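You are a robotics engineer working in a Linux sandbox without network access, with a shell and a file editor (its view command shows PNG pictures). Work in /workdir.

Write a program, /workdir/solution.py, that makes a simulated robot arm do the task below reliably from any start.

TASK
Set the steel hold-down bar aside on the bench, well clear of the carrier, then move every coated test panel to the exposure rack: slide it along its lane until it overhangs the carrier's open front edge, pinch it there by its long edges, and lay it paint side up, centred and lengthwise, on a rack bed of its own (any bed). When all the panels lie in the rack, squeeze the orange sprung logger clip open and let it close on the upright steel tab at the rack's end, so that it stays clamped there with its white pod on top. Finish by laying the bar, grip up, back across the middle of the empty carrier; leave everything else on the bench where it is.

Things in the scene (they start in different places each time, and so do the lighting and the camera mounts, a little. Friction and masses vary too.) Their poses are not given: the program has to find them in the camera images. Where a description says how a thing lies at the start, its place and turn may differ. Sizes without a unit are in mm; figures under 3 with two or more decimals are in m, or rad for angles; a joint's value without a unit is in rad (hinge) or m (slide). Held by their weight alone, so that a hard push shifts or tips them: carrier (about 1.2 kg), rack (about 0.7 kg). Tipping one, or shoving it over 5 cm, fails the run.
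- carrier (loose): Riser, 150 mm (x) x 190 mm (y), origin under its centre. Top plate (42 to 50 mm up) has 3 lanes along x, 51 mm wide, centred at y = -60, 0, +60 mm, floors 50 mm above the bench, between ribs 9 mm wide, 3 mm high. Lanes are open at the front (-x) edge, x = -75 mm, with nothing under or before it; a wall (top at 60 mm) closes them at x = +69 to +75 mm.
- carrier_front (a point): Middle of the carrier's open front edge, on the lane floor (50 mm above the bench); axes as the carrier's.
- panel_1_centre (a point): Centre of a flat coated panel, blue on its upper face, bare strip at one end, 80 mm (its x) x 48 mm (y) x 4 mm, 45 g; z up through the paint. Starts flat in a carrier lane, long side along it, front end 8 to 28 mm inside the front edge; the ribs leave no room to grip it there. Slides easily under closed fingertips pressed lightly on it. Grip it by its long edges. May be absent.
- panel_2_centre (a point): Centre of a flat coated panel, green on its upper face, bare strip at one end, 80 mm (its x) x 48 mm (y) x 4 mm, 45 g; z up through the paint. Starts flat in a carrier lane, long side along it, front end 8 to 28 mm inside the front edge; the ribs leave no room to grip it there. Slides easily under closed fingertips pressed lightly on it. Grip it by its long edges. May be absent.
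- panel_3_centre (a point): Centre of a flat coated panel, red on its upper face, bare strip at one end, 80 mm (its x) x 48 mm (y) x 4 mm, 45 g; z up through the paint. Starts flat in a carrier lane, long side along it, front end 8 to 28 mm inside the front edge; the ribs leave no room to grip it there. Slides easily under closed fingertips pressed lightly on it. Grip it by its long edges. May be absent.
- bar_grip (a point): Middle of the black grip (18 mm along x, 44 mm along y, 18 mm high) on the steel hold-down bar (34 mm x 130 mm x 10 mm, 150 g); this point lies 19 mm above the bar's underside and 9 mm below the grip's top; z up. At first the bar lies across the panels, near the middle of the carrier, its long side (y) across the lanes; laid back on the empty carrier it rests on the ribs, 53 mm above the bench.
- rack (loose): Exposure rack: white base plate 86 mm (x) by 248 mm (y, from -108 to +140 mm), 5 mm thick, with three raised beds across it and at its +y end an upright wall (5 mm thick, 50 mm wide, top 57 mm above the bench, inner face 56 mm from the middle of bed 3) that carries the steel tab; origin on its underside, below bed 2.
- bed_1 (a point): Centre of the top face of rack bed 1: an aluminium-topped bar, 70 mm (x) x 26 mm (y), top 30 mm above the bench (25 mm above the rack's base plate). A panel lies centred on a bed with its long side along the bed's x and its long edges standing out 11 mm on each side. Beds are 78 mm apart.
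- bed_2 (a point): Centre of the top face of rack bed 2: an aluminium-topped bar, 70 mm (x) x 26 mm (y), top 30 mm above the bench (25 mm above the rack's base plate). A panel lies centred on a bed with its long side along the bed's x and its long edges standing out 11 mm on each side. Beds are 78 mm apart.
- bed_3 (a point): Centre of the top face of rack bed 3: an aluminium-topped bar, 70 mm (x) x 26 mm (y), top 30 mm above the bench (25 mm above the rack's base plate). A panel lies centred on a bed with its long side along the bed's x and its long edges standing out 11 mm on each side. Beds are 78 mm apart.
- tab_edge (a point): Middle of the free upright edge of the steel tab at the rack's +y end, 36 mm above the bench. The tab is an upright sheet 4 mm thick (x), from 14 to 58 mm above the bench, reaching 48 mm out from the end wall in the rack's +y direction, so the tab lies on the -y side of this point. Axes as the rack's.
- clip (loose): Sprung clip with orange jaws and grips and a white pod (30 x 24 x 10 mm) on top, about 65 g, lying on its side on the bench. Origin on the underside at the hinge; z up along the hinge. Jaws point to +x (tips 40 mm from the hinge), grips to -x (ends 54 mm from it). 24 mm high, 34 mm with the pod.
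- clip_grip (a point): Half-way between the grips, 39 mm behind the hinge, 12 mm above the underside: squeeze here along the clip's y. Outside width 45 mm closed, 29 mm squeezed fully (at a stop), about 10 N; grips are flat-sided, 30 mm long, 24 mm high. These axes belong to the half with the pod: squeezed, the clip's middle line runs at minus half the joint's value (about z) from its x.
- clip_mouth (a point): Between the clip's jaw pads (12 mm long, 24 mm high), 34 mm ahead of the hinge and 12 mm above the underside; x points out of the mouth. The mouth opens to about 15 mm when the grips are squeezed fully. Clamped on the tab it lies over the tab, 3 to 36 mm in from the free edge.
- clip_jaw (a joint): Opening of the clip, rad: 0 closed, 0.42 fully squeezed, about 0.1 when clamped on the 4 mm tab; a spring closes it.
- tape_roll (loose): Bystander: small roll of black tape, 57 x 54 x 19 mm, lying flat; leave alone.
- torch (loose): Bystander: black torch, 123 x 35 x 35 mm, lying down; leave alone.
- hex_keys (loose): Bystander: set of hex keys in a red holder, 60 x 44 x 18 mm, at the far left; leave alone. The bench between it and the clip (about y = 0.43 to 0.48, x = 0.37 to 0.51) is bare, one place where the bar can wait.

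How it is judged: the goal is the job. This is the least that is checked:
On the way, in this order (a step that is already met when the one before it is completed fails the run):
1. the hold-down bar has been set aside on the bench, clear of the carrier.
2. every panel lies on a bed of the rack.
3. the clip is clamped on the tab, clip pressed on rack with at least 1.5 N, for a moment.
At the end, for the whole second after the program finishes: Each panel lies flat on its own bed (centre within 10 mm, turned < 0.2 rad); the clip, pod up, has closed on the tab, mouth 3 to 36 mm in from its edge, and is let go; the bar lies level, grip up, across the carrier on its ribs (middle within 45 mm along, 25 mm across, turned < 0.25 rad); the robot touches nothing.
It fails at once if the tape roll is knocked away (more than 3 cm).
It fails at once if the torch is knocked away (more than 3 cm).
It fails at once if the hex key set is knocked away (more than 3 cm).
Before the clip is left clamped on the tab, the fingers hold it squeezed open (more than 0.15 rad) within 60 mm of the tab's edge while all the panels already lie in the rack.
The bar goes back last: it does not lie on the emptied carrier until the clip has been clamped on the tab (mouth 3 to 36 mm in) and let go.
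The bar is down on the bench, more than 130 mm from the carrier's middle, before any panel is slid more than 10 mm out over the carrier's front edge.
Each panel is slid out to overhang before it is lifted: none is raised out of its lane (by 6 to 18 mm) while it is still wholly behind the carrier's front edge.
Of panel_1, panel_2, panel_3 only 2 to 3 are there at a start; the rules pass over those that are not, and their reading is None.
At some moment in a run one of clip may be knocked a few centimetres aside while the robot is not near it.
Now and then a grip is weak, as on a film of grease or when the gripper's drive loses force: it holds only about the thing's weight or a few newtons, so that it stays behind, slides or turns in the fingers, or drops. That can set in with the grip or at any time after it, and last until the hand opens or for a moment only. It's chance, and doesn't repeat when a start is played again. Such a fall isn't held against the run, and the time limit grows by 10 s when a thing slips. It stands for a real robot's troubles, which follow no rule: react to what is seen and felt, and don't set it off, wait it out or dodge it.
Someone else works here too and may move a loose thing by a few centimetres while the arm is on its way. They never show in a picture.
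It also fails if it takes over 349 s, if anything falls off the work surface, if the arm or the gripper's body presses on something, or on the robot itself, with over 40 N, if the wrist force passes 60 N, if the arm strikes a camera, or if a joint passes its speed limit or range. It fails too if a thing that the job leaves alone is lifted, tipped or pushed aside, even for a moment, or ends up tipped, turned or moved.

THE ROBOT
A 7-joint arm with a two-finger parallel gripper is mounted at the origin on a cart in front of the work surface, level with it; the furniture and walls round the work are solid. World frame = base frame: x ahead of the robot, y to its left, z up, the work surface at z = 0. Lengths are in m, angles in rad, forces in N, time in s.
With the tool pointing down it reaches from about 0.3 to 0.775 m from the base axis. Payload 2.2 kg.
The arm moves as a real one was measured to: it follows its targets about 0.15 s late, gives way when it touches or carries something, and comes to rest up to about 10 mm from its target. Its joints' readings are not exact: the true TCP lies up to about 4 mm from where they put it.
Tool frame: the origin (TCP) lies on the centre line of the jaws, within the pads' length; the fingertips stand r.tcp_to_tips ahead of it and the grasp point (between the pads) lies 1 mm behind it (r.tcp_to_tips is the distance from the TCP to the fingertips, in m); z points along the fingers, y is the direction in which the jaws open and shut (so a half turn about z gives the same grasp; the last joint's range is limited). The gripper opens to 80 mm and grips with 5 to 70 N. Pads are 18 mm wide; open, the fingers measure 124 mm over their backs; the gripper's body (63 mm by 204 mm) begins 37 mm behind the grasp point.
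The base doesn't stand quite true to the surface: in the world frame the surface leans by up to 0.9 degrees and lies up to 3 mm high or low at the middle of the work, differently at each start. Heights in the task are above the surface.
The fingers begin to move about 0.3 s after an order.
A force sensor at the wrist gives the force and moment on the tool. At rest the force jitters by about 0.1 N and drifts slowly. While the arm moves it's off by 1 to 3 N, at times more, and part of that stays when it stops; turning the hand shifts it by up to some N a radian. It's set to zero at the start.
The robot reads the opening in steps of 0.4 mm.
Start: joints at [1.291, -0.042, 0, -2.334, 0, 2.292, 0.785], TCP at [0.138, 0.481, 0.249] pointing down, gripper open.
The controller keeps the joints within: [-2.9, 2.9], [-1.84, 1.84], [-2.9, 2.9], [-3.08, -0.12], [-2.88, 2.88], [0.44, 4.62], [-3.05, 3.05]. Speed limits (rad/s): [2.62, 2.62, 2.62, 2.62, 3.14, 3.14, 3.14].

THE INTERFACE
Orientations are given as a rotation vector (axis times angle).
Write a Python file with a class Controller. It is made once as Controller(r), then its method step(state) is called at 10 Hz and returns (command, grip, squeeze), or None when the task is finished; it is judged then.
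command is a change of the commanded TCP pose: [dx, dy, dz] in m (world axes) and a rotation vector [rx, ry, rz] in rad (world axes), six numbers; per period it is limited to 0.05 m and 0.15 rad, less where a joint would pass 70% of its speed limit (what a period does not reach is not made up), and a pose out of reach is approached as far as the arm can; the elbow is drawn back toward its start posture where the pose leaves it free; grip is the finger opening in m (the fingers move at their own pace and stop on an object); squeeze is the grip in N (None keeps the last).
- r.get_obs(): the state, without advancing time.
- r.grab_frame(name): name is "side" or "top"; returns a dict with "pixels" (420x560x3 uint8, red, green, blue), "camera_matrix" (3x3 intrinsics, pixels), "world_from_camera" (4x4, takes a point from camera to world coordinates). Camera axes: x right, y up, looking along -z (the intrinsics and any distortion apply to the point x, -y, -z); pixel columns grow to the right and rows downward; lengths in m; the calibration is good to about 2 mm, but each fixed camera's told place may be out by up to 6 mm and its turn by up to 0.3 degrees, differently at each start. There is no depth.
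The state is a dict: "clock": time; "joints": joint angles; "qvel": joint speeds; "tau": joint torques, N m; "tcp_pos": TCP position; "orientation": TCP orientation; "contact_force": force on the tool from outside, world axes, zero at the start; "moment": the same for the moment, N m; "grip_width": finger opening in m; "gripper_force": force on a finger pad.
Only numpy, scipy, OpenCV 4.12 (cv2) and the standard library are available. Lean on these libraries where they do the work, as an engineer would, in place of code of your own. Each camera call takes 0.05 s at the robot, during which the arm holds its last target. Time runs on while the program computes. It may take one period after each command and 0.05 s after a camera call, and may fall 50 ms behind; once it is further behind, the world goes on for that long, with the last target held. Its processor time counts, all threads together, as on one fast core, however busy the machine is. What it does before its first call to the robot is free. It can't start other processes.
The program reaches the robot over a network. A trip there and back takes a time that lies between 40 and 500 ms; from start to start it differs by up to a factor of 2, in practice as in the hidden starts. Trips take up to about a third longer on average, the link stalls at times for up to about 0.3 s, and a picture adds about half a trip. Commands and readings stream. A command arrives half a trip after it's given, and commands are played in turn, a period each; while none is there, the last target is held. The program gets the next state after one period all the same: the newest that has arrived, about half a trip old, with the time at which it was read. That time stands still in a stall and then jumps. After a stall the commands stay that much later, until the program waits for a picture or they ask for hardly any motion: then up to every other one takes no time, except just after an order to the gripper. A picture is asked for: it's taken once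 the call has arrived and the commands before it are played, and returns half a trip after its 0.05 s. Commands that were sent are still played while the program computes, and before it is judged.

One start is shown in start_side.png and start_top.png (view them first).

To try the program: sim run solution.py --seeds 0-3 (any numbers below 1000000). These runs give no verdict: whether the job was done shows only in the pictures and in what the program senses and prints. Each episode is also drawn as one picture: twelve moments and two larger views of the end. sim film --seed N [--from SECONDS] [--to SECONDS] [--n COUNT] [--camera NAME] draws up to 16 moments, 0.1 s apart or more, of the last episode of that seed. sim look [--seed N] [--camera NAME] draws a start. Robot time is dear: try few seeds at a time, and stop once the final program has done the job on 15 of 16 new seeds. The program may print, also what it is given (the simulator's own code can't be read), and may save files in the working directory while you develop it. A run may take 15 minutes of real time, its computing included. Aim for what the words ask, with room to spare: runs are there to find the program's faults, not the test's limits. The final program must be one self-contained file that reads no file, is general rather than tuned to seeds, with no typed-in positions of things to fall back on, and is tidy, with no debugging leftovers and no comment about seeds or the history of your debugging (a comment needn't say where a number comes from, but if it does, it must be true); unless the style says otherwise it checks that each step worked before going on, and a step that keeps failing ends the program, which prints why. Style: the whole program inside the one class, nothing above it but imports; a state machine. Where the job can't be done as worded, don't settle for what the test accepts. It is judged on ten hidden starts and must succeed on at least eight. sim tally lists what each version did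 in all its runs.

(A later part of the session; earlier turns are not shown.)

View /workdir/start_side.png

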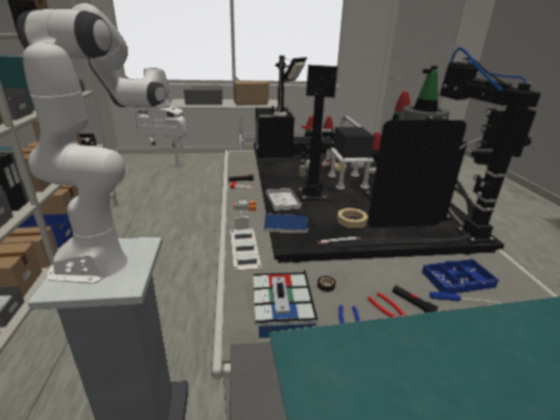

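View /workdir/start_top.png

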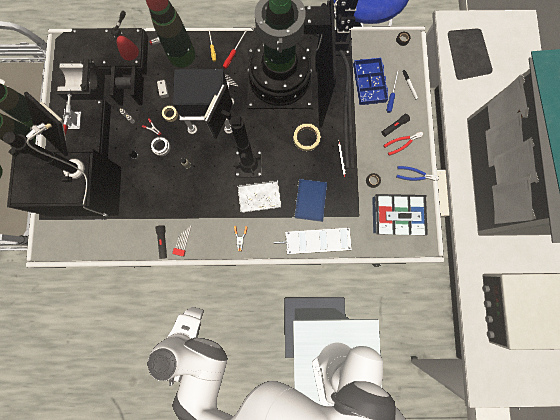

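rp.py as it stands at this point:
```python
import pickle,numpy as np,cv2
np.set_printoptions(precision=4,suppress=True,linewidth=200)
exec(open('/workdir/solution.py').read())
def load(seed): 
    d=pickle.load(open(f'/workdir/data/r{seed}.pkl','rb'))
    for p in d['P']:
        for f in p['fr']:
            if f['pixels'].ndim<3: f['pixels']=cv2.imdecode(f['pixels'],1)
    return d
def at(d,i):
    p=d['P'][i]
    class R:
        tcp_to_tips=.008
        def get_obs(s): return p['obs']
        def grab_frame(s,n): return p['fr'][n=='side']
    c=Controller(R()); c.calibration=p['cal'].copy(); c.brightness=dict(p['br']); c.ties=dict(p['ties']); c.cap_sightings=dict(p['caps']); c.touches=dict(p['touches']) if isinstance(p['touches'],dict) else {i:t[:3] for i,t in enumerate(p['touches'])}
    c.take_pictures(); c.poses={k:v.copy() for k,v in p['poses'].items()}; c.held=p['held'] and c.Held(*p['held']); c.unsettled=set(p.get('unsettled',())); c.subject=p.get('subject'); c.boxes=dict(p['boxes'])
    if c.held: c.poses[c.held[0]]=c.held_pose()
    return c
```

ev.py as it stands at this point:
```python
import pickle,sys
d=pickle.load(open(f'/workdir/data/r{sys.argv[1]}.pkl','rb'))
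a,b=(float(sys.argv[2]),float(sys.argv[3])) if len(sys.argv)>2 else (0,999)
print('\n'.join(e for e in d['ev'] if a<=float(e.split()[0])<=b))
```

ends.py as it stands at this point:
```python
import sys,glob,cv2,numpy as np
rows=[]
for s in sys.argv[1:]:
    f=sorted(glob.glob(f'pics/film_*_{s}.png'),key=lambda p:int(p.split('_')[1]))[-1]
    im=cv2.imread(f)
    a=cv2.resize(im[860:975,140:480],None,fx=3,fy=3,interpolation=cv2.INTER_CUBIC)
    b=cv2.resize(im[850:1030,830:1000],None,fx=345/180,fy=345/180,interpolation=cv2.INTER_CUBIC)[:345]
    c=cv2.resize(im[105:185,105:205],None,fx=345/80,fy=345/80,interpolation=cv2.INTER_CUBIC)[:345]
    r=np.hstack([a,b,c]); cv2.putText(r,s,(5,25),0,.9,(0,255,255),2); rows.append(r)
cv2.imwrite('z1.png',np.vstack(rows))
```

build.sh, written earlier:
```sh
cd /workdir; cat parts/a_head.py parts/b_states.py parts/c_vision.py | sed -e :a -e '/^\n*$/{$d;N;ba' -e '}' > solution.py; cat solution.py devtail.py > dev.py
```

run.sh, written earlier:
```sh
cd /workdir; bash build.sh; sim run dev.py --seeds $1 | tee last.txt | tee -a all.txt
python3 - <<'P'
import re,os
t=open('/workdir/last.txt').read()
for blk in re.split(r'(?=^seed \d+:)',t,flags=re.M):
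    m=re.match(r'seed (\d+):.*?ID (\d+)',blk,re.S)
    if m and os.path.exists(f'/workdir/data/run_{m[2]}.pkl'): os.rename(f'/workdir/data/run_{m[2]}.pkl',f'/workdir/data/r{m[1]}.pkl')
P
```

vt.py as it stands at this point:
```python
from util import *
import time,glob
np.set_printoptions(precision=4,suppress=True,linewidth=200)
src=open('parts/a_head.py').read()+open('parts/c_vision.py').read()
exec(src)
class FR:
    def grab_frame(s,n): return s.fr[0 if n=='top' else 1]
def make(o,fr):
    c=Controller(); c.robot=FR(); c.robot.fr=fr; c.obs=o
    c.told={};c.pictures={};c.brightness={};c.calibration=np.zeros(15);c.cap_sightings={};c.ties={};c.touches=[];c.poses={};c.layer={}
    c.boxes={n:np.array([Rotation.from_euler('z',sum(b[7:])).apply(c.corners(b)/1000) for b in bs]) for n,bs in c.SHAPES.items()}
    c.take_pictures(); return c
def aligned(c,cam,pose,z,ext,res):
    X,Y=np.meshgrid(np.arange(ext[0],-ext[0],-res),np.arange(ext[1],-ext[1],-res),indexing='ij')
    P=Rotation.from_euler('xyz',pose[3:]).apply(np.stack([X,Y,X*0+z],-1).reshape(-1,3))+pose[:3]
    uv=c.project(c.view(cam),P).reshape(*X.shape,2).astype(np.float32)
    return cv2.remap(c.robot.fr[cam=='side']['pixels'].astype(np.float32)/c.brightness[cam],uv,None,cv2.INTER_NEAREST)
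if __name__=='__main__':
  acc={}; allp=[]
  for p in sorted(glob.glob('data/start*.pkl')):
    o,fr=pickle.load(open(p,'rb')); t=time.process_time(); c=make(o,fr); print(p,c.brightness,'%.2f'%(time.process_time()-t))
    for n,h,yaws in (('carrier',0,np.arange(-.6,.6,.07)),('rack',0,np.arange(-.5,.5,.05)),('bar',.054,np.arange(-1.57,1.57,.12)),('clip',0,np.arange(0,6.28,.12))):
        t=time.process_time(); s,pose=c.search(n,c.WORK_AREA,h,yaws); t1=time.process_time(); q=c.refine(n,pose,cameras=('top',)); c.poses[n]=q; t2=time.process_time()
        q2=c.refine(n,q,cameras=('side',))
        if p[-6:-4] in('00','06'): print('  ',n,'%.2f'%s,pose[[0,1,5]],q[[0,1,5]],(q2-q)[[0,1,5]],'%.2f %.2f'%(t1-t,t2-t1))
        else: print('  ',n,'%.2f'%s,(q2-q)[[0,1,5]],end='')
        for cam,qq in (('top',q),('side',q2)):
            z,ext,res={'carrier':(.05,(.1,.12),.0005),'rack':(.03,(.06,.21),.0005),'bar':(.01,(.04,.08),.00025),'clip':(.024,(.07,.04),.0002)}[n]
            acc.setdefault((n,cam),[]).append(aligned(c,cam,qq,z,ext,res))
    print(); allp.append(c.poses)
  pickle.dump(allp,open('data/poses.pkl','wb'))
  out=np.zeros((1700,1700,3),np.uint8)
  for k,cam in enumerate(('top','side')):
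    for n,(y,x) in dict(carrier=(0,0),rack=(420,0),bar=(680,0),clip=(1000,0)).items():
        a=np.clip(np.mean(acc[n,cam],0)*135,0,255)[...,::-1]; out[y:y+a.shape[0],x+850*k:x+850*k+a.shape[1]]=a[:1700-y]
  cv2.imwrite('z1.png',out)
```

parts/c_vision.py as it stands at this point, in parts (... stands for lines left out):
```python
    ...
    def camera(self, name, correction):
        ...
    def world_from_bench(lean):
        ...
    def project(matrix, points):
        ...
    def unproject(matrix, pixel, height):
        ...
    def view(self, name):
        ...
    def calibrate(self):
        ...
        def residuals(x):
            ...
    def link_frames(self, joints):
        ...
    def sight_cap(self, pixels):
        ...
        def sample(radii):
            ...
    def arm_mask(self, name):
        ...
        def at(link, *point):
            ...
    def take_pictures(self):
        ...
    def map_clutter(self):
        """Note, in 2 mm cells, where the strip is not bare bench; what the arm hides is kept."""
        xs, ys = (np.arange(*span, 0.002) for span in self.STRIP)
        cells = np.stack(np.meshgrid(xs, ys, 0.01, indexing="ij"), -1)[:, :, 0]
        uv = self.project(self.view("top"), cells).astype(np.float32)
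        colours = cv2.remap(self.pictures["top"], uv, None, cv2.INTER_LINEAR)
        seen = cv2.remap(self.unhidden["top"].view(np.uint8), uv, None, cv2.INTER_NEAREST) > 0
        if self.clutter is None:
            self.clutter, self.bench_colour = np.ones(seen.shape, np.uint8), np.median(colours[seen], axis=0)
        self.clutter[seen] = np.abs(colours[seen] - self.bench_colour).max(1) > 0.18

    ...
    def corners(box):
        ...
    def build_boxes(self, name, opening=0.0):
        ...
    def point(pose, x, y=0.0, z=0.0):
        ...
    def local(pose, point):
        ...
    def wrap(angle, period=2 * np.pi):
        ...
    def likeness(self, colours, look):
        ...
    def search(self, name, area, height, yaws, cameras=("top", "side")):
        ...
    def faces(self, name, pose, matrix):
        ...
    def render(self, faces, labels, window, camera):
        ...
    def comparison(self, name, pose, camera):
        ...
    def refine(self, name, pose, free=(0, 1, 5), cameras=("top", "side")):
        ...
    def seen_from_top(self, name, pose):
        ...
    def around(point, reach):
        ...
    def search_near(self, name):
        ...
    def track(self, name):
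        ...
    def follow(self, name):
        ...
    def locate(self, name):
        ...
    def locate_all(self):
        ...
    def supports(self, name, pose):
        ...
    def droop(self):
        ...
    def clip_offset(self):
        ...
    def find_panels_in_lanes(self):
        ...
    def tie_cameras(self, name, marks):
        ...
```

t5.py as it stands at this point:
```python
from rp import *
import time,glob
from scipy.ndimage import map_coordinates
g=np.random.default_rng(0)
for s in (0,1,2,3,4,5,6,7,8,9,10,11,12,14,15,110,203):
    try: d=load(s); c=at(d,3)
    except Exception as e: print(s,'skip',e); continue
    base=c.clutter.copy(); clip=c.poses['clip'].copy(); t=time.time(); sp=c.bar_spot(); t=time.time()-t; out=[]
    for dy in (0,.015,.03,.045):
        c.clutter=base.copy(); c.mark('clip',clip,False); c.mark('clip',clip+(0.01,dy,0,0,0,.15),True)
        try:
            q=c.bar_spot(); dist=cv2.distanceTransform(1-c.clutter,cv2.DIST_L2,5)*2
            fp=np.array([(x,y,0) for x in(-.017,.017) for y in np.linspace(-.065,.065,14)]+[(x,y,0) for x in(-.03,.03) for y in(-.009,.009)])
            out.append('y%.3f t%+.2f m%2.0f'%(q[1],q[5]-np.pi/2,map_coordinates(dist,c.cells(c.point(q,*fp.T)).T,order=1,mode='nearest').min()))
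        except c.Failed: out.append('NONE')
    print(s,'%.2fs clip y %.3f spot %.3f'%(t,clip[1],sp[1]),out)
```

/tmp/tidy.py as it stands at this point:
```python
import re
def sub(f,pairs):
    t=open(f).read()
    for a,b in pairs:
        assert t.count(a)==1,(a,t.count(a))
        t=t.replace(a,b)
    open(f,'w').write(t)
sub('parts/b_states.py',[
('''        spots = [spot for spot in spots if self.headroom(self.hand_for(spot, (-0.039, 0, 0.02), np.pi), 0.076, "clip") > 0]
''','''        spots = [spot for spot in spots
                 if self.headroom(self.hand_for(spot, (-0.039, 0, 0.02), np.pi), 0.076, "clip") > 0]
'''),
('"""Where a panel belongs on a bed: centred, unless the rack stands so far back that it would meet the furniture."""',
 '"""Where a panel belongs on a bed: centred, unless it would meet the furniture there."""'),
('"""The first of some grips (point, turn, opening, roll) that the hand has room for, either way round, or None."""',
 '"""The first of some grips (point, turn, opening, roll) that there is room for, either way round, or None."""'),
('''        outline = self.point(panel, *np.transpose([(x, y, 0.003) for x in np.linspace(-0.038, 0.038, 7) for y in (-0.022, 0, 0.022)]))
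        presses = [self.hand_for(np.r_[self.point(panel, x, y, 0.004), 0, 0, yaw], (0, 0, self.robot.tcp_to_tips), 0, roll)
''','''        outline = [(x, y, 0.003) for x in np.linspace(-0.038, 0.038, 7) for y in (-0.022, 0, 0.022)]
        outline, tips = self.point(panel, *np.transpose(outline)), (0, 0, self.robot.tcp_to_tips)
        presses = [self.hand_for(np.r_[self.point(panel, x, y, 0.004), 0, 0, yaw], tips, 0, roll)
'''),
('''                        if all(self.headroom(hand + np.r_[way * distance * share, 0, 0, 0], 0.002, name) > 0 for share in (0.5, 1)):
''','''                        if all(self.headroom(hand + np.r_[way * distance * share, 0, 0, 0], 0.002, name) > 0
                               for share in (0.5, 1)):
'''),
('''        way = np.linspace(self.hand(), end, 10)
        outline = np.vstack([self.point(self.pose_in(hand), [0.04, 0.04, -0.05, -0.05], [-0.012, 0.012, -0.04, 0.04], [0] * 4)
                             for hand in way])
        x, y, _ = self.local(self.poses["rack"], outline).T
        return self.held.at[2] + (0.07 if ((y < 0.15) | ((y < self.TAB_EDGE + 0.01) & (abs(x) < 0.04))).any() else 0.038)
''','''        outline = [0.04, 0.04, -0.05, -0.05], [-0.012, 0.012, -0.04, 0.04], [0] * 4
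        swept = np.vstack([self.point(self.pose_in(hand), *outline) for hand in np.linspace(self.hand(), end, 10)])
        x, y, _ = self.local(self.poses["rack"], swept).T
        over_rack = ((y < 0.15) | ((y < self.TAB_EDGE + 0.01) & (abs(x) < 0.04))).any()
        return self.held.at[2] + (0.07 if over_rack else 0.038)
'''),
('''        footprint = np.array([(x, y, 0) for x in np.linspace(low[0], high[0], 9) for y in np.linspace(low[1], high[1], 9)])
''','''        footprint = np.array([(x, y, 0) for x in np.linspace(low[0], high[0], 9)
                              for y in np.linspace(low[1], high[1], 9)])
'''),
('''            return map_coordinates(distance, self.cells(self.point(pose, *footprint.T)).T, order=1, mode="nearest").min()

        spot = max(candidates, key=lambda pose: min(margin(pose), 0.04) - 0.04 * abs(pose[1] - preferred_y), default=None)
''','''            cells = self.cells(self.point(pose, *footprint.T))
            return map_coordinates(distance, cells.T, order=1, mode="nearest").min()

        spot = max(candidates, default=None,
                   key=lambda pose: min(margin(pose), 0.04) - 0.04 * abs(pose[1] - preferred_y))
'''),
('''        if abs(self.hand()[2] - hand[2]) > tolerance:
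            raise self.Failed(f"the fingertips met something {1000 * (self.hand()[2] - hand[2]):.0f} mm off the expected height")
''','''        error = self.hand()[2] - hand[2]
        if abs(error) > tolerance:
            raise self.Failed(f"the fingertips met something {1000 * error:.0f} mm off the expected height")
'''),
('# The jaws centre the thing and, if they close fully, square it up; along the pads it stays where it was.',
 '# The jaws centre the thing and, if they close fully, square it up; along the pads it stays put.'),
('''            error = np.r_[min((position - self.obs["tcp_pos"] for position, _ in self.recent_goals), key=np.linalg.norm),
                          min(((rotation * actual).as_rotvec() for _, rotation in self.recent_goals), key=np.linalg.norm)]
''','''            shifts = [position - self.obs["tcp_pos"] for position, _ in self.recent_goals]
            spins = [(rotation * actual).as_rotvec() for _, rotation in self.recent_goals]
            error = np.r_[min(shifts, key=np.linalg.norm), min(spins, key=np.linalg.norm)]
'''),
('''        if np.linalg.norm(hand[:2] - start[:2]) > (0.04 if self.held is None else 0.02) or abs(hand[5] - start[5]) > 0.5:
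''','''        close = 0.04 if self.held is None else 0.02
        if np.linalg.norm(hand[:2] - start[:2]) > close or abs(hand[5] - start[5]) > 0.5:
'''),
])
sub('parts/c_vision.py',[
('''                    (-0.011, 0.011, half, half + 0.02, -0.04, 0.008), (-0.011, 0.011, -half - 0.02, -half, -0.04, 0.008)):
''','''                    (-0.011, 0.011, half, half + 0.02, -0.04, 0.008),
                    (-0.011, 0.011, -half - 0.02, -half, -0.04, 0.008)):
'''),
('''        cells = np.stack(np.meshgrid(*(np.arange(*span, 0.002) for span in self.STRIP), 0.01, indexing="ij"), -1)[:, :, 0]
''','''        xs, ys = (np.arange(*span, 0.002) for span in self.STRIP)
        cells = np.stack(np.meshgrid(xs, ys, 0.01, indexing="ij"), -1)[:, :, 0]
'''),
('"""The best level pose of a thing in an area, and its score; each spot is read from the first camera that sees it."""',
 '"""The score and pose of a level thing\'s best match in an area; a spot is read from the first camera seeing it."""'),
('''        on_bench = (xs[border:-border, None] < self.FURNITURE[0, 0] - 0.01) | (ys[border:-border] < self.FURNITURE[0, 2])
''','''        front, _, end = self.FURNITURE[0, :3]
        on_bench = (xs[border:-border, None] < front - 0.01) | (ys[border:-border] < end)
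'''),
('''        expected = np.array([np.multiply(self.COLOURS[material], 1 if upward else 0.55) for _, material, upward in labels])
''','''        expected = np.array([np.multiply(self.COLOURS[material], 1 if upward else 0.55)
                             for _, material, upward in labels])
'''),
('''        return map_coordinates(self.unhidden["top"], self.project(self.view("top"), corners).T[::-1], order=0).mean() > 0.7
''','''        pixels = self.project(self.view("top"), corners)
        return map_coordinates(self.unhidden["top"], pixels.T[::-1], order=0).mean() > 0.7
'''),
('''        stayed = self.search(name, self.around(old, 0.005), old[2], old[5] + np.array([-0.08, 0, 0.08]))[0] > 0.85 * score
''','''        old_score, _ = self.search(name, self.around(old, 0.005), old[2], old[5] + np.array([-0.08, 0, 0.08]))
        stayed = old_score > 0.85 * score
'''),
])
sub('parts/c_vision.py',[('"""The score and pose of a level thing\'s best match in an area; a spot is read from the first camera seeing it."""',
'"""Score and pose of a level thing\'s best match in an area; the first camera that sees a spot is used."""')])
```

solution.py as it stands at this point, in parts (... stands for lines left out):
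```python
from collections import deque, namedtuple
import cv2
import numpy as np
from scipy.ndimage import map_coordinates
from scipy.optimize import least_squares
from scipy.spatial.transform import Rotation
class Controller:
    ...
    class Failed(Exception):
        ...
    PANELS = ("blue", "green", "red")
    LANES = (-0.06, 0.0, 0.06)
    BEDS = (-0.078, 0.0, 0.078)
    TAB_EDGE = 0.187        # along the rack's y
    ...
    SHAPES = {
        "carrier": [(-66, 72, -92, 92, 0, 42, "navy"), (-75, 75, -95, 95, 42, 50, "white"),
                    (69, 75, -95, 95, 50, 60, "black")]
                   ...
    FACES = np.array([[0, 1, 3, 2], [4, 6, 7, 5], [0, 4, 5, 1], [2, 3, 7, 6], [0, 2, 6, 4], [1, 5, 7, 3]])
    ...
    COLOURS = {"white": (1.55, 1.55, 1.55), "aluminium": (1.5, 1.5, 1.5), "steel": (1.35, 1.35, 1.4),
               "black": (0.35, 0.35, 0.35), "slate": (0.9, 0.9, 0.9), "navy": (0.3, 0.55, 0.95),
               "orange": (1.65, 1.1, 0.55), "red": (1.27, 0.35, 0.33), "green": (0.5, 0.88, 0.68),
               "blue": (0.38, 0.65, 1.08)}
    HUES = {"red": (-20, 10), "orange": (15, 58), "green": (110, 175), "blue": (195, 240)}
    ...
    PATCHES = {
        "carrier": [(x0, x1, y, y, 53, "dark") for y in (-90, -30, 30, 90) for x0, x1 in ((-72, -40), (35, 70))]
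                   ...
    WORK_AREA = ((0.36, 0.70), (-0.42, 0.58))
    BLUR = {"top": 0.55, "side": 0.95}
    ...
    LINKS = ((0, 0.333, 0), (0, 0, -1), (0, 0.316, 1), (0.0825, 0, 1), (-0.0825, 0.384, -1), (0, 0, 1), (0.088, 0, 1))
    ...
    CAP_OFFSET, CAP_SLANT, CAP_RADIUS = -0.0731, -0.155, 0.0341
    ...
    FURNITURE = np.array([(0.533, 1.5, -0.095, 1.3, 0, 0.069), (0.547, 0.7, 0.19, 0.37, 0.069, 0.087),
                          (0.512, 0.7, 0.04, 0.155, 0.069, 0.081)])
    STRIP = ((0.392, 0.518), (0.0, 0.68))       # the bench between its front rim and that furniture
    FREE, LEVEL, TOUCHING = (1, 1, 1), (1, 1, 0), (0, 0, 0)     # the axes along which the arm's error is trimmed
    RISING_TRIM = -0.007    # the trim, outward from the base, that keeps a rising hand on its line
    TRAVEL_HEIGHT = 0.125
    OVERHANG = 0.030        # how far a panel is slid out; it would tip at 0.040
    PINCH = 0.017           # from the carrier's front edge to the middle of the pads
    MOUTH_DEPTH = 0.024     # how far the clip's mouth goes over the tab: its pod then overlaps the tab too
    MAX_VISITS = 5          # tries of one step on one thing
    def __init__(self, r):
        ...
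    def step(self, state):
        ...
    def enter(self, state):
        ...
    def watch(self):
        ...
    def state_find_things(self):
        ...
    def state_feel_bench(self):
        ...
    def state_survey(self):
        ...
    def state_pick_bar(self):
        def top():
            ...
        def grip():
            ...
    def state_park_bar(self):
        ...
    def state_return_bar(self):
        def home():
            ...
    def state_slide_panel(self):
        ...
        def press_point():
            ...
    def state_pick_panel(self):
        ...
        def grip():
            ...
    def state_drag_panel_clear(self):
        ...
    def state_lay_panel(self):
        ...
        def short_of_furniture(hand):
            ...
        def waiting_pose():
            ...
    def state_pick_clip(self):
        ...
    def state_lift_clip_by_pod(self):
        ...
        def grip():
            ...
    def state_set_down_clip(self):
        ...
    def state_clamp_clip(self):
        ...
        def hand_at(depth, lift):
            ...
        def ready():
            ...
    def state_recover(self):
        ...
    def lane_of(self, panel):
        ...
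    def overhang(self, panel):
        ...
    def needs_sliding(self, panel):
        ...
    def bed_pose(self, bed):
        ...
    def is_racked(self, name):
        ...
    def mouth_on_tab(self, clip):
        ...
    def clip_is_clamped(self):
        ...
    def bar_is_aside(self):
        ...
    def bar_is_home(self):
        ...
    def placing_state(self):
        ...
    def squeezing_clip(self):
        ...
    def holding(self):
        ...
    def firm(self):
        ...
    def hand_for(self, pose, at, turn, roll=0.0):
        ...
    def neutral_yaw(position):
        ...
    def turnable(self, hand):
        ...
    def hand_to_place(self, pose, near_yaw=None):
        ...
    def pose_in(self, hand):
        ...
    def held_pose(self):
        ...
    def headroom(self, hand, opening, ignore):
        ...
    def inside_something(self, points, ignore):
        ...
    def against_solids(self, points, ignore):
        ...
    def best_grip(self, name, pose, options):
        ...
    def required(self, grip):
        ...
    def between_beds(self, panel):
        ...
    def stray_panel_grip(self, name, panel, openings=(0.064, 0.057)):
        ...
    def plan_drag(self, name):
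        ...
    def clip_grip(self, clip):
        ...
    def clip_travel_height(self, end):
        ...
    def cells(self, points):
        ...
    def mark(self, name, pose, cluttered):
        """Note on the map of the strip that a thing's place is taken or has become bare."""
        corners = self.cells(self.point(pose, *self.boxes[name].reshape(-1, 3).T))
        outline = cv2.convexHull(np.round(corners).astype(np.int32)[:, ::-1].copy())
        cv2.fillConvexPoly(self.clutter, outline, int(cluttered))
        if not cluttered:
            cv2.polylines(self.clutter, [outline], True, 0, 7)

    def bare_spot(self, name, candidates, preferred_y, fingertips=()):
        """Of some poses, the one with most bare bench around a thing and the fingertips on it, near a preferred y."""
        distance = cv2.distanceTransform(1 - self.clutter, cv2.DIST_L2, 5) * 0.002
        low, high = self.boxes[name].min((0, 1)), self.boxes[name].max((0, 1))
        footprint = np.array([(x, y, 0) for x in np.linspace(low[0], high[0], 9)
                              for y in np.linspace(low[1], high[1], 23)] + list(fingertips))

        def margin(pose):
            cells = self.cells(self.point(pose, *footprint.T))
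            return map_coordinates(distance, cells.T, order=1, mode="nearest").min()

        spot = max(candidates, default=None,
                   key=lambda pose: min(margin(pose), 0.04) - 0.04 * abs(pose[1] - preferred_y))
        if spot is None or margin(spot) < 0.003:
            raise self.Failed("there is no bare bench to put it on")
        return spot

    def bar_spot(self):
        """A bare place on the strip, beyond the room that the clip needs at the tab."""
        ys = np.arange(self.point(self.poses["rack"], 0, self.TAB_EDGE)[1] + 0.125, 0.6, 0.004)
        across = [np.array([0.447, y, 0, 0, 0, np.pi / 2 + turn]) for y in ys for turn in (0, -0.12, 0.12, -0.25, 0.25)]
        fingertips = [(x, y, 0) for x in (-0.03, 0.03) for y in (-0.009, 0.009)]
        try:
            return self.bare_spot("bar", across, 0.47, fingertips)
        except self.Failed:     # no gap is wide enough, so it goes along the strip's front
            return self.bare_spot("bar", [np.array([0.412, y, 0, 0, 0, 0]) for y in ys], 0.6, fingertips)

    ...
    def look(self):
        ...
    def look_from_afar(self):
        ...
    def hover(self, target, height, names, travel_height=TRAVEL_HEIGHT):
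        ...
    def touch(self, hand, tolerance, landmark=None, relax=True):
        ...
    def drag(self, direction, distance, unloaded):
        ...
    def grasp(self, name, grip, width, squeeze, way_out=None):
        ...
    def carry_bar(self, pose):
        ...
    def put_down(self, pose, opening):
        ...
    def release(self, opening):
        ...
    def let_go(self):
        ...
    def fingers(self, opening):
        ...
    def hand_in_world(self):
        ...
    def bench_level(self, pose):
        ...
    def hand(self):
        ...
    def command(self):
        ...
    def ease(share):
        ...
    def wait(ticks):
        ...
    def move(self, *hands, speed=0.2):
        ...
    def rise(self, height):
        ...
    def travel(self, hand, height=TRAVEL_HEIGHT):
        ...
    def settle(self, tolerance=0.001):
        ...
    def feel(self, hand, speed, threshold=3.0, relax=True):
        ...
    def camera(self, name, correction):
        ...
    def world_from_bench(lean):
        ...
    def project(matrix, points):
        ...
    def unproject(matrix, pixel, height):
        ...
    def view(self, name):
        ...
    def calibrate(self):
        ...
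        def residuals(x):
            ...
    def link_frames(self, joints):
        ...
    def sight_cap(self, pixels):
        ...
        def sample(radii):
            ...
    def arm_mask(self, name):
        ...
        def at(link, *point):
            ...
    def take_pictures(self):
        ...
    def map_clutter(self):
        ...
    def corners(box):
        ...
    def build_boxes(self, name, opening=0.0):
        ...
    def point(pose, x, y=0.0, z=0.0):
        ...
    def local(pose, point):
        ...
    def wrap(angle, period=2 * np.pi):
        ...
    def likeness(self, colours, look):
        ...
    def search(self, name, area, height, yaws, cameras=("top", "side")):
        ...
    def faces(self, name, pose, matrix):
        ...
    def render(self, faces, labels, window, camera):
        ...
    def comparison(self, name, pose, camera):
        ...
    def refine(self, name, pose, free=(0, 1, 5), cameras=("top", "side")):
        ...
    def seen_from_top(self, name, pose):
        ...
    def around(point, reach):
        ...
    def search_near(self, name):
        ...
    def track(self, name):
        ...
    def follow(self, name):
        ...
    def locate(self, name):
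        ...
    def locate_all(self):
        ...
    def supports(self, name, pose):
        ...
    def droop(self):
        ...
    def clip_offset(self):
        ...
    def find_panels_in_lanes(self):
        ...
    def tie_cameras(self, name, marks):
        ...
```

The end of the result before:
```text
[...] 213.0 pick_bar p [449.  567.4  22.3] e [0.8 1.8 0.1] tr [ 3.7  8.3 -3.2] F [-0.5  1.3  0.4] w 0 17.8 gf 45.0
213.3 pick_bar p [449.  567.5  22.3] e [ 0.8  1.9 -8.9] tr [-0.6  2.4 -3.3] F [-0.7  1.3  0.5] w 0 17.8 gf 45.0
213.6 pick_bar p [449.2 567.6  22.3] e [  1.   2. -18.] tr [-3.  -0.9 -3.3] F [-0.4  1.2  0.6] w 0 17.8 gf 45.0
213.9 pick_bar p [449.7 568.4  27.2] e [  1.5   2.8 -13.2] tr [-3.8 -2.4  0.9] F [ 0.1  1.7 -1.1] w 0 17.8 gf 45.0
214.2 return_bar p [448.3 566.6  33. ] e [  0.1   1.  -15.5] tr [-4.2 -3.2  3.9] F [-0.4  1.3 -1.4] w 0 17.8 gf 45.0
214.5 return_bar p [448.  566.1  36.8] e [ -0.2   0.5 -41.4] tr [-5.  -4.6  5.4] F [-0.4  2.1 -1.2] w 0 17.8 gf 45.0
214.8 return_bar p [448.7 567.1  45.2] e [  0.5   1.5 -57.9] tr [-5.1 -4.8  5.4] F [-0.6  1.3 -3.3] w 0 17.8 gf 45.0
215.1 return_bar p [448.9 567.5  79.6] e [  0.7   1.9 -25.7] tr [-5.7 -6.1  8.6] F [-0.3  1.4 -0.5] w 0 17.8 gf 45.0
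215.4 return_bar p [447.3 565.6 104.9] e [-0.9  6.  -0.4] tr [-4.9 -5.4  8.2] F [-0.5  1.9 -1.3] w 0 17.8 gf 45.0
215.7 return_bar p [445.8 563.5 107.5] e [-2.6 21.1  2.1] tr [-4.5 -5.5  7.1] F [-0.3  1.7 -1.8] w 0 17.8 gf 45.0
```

```bash
cd /workdir && python3 - <<'E'
def sub(f,pairs):
    t=open(f).read()
    for a,b in pairs:
        assert t.count(a)==1,(a,t.count(a))
        t=t.replace(a,b)
    open(f,'w').write(t)
sub('parts/c_vision.py',[
('''        self.clutter[seen] = np.abs(colours[seen] - self.bench_colour).max(1) > 0.18
''','''        # The black torch is tall enough to meet the thick part of the fingers, so it gets a wider berth.
        berth = cv2.dilate(((colours.max(2) < 0.6) & seen).view(np.uint8), np.ones((1, 15), np.uint8)) > 0
        self.clutter[seen] = ((np.abs(colours - self.bench_colour).max(2) > 0.18) | berth)[seen]
'''),
])
E
bash build.sh; cat > t5.py <<'E'
from rp import *
from scipy.ndimage import map_coordinates
def clipspot(c):
    tab=c.point(c.poses["rack"],0,c.TAB_EDGE)
    spots=[np.array([x,y,0,0,0,yaw]) for y in np.arange(tab[1]+0.04,0.52,0.012) for x,yaw in ((0.435,np.pi),(0.425,np.pi+0.5),(0.42,1.5*np.pi))]
    spots=[s for s in spots if c.headroom(c.hand_for(s,(-0.039,0,0.02),np.pi),0.076,"clip")>0]
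    try: return '%.2f'%c.bare_spot('clip',spots,.4)[1]
    except c.Failed: return 'NO'
for s,i in [(s,3) for s in (0,1,2,3,4,5,6,7,8,9,10,11,12,14,15,110,203)]+[(203,4)]:
    d=load(s); c=at(d,i); c.held=None; c.track('clip'); c.track('rack')
    base=c.clutter.copy(); clip=c.poses['clip'].copy(); out=[]
    for dy in (0,.015,.03,.045):
        c.clutter=base.copy(); k=clip+np.array((0.01,0,0,0,0,.15))*(dy>0)+(0,dy,0,0,0,0)
        if dy: c.mark('clip',clip,False); c.mark('clip',k,True)
        try:
            q=c.bar_spot(); c.poses['bar']=q; c.mark('clip',k,False); c.mark('bar',q,True)
            out.append('%s%.3f clip %s'%('ALONG' if q[5]==0 else 'y',q[1],clipspot(c)))
        except c.Failed: out.append('NONE')
    print(s,'clip y %.3f'%clip[1],out)
E
python3 t5.py
```

```text
0 clip y 0.363 ['y0.466 clip 0.37', 'y0.474 clip 0.37', 'y0.478 clip 0.37', 'y0.350 clip 0.45']
1 clip y 0.215 ['y0.470 clip 0.39', 'y0.470 clip 0.39', 'y0.470 clip 0.39', 'y0.470 clip 0.39']
2 clip y 0.274 ['y0.468 clip 0.38', 'y0.468 clip 0.38', 'y0.468 clip 0.38', 'y0.468 clip 0.38']
3 clip y 0.282 ['y0.468 clip 0.38', 'y0.468 clip 0.38', 'y0.468 clip 0.38', 'y0.468 clip 0.38']
4 clip y 0.301 ['y0.461 clip 0.38', 'y0.461 clip 0.38', 'y0.461 clip 0.38', 'y0.465 clip 0.38']
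5 clip y 0.350 ['y0.448 clip 0.35', 'y0.456 clip 0.35', 'y0.460 clip 0.36', 'y0.468 clip 0.36']
6 clip y 0.274 ['y0.470 clip 0.38', 'y0.470 clip 0.38', 'y0.470 clip 0.38', 'y0.470 clip 0.38']
7 clip y 0.265 ['y0.451 clip 0.36', 'y0.451 clip 0.36', 'y0.451 clip 0.36', 'y0.451 clip 0.36']
8 clip y 0.240 ['y0.468 clip 0.38', 'y0.468 clip 0.38', 'y0.468 clip 0.38', 'y0.468 clip 0.38']
9 clip y 0.355 ['y0.472 clip 0.39', 'y0.480 clip 0.39', 'y0.488 clip 0.40', 'y0.496 clip 0.40']
10 clip y 0.290 ['y0.444 clip 0.36', 'y0.444 clip 0.36', 'y0.444 clip 0.36', 'y0.448 clip 0.36']
11 clip y 0.308 ['y0.451 clip 0.36', 'y0.451 clip 0.36', 'y0.455 clip 0.36', 'y0.463 clip 0.37']
12 clip y 0.430 ['y0.504 clip 0.40', 'ALONG0.440 clip 0.32', 'y0.404 clip 0.47', 'y0.404 clip 0.47']
14 clip y 0.259 ['y0.459 clip 0.37', 'y0.459 clip 0.37', 'y0.459 clip 0.37', 'y0.459 clip 0.37']
15 clip y 0.398 ['y0.490 clip 0.39', 'y0.498 clip 0.40', 'y0.506 clip 0.40', 'y0.370 clip 0.46']
110 clip y 0.310 ['y0.428 clip 0.34', 'y0.436 clip 0.34', 'y0.444 clip 0.35', 'y0.452 clip 0.37']
203 clip y 0.376 ['y0.438 clip 0.35', 'ALONG0.414 clip NO', 'ALONG0.414 clip NO', 'NONE']
203 clip y 0.397 ['ALONG0.410 clip NO', 'ALONG0.410 clip NO', 'ALONG0.410 clip NO', 'ALONG0.410 clip NO']
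```

```bash
cd /workdir && python3 - <<'E'
def sub(f,pairs):
    t=open(f).read()
    for a,b in pairs:
        assert t.count(a)==1,(a,t.count(a))
        t=t.replace(a,b)
    open(f,'w').write(t)
sub('parts/b_states.py',[
('preferred_y, fingertips=()):','preferred_y, fingertips=(), enough=0.04):'),
('min(margin(pose), 0.04) - 0.04','min(margin(pose), enough) - 0.04'),
('''        except self.Failed:     # no gap is wide enough, so it goes along the strip's front
            return self.bare_spot("bar", [np.array([0.412, y, 0, 0, 0, 0]) for y in ys], 0.6, fingertips)
''','''        except self.Failed:     # no gap is wide enough: it goes along the front, far out, to leave room for the clip
            return self.bare_spot("bar", [np.array([0.403, y, 0, 0, 0, 0]) for y in ys], 0.6, fingertips, 0.008)
'''),
])
E
bash build.sh; awk 'length>120' solution.py; python3 t5.py | grep "ALONG\|NO"; bash run.sh 203; python3 ev.py 203 | grep "release\|grasp" ; sim tally | tail -2
```

```text
12 clip y 0.430 ['y0.504 clip 0.40', 'ALONG0.456 clip 0.33', 'y0.404 clip 0.47', 'y0.404 clip 0.47']
203 clip y 0.376 ['y0.438 clip 0.35', 'ALONG0.466 clip 0.35', 'ALONG0.466 clip 0.35', 'ALONG0.466 clip 0.35']
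203 clip y 0.397 ['ALONG0.466 clip 0.35', 'ALONG0.466 clip 0.35', 'ALONG0.466 clip 0.35', 'ALONG0.466 clip 0.35']
seed 203: ran (224.06 s, 5.54 s of it while the program computed)
  peaks (forces smoothed over 0.04 s; joint_speed as a share of its limit): {'wrist_N': 10.83, 'joint_speed': 0.38}; upsets: ['rack was moved 23 mm at 12.4 s', 'clip knocked at 23.1 s']
  printed:
    ID 96584956
    98.1 s: the grip on green is weak; gripping again.
    Done at 221.1 s.
    END clip mouth [ 0.3 25.9 41.7] tilt [0.04 0.02] panels [([0.6, -78.5, 30.0], -0.04), ([0.2, 0.7, 30.0], 0.0), ([0.2, 78.3, 30.0], -0.05)] bar [-1.5  2.1 53. ]
seed 203 drawn, picture: /workdir/pics/film_63_203.png
1 run
22.6    grasp bar [ 0.523 -0.221  0.075  0.     0.     1.365] [0.    0.    0.021] 0.038
40.1    release [ 4.032e-01  4.629e-01 -4.000e-04 -4.000e-04  8.000e-04 -0.000e+00] False [-0.4 -0.8  3.5]
61.6    grasp red [ 0.456 -0.139  0.053  0.     0.    -0.234] [-0.026  0.     0.003] 0.068
75.2    release [ 0.435   0.1765  0.0295 -0.0015 -0.0006  0.0563] False [-3.2  0.1 11.3]
93.4    grasp green [ 0.442 -0.198  0.053  0.     0.    -0.233] [-0.025  0.     0.003] 0.068
98.1    release None None [-0.   1.4  0.4]
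110.4    release [ 0.4406  0.0989  0.0303  0.0012 -0.0037  0.0516] False [0.  1.7 3.7]
129.1    grasp blue [ 0.428 -0.256  0.053  0.     0.    -0.234] [-0.024  0.     0.003] 0.068
142.4    release [ 0.4443  0.0206  0.0293 -0.0023  0.0016  0.0572] False [-2.6  1.8  8.8]
153.1    grasp clip [ 0.482  0.396  0.034  0.     0.    -0.988] [0.001 0.    0.034] 0.05
164.1    release [ 4.2500e-01  3.3750e-01 -2.0000e-04 -2.0000e-03 -1.7000e-03 -2.6437e+00] [-0.0318 -0.0383  0.0119] [-1.1  1.3  4.5]
173.3    grasp clip [0.459 0.356 0.018 0.    0.    0.499] [-0.039  0.     0.018] 0.062
188.0    release [ 4.2870e-01  2.9250e-01  3.8600e-02  2.0000e-03  1.5000e-03 -1.5115e+00] [0.0001 0.0263 0.0505] [-0.2  2.3  0.1]
199.0    grasp bar [0.402 0.46  0.021 0.    0.    1.582] [0.    0.    0.021] 0.038
215.7    release [ 0.5295 -0.2187  0.0532 -0.0007 -0.0037 -0.2331] False [-1.3  1.   3.9]
version 20, dev.py: 1 runs, on seeds 203; peak wrist force 11 N, highest fall 0 mm, largest shift of a thing to be left alone 0 mm
The program as it stands hasn't run.
```

```bash
cd /workdir && md5sum solution.py && sim run solution.py --seeds 300-303 | tee -a final3.txt | grep -v drawn; sim tally | tail -1; python3 ends.py 300 301 302 303
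```

View /workdir/z1.png

```text
4482a04dbbefb1b1fa627d3b8678cd77  solution.py
seed 300: ran (197.03 s, 4.26 s of it while the program computed)
  peaks (forces smoothed over 0.04 s; joint_speed as a share of its limit): {'wrist_N': 11.12, 'joint_speed': 0.4}; upsets: ['rack was moved 15 mm at 13.2 s']
  printed:
    Done at 194.9 s.
seed 301: ran (222.44 s, 4.42 s of it while the program computed)
  peaks (forces smoothed over 0.04 s; joint_speed as a share of its limit): {'wrist_N': 11.36, 'joint_speed': 0.41}; upsets: ['rack was moved 23 mm at 12.5 s']
  printed:
    30.6 s: the grip on bar is weak; gripping again.
    Done at 220.2 s.
seed 302: ran (199.78 s, 4.38 s of it while the program computed)
  peaks (forces smoothed over 0.04 s; joint_speed as a share of its limit): {'wrist_N': 11.43, 'joint_speed': 0.41}; upsets: ['rack was moved 35 mm at 12.6 s']
  printed:
    Done at 197.6 s.
seed 303: ran (235.07 s, 4.99 s of it while the program computed)
  peaks (forces smoothed over 0.04 s; joint_speed as a share of its limit): {'wrist_N': 12.25, 'joint_speed': 0.39}; upsets: ['clip knocked at 53.9 s']
  printed:
    102.8 s: the grip on green is weak; gripping again.
    Done at 232.8 s.
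4 run
version 21, solution.py as it stands: 4 runs, on seeds 300-303; peak wrist force 12 N, highest fall 0 mm, largest shift of a thing to be left alone 0 mm
```

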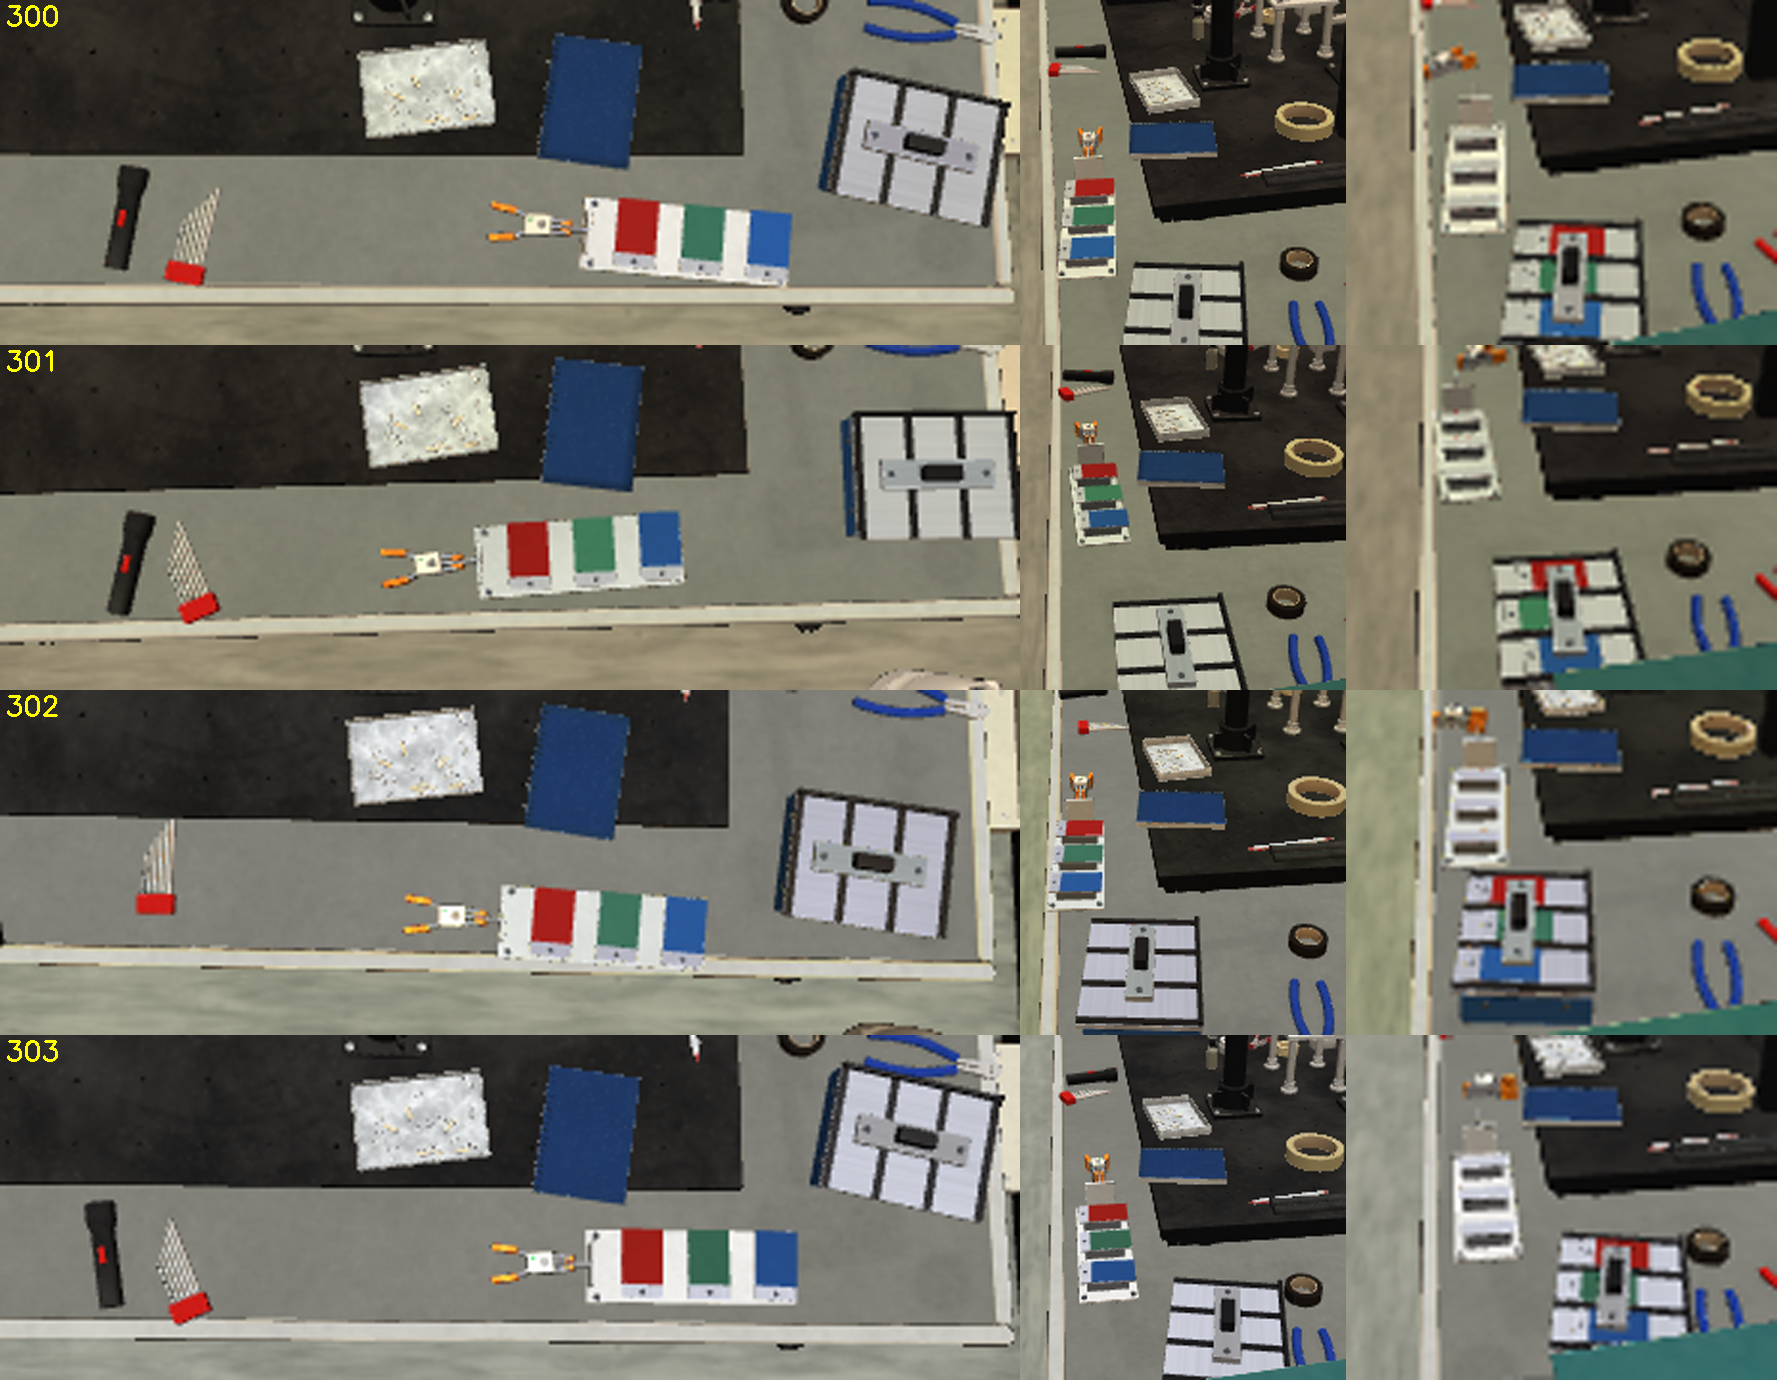

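```bash
cd /workdir && sim run solution.py --seeds 304-307 | tee -a final3.txt | grep -v drawn; sim tally | tail -1; python3 ends.py 304 305 306 307
```

View /workdir/z1.png

```text
seed 304: ran (192.82 s, 3.45 s of it while the program computed)
  peaks (forces smoothed over 0.04 s; joint_speed as a share of its limit): {'wrist_N': 11.45, 'joint_speed': 0.4}
  printed:
    Done at 190.7 s.
seed 305: ran (227.52 s, 4.85 s of it while the program computed)
  peaks (forces smoothed over 0.04 s; joint_speed as a share of its limit): {'wrist_N': 11.69, 'joint_speed': 0.42}; upsets: ['rack was moved 32 mm at 11.8 s', 'clip knocked at 14.2 s']
  printed:
    65.9 s: the grip on red is weak; gripping again.
    133.0 s: the grip on blue is weak; gripping again.
    Done at 225.4 s.
seed 306: ran (185.46 s, 3.24 s of it while the program computed)
  peaks (forces smoothed over 0.04 s; joint_speed as a share of its limit): {'wrist_N': 11.73, 'joint_speed': 0.4}; upsets: ['rack was moved 31 mm at 12.2 s']
  printed:
    69.5 s, pick_panel (red): it slipped out of the fingers
    113.4 s: the grip on blue is weak; gripping again.
    Done at 183.3 s.
seed 307: ran (236.22 s, 5.24 s of it while the program computed)
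  peaks (forces smoothed over 0.04 s; joint_speed as a share of its limit): {'wrist_N': 11.71, 'joint_speed': 0.37}
  printed:
    137.8 s: the grip on blue is weak; gripping again.
    Done at 233.7 s.
4 run
version 21, solution.py as it stands: 8 runs, on seeds 300-307; peak wrist force 12 N, highest fall 10 mm, largest shift of a thing to be left alone 0 mm
```

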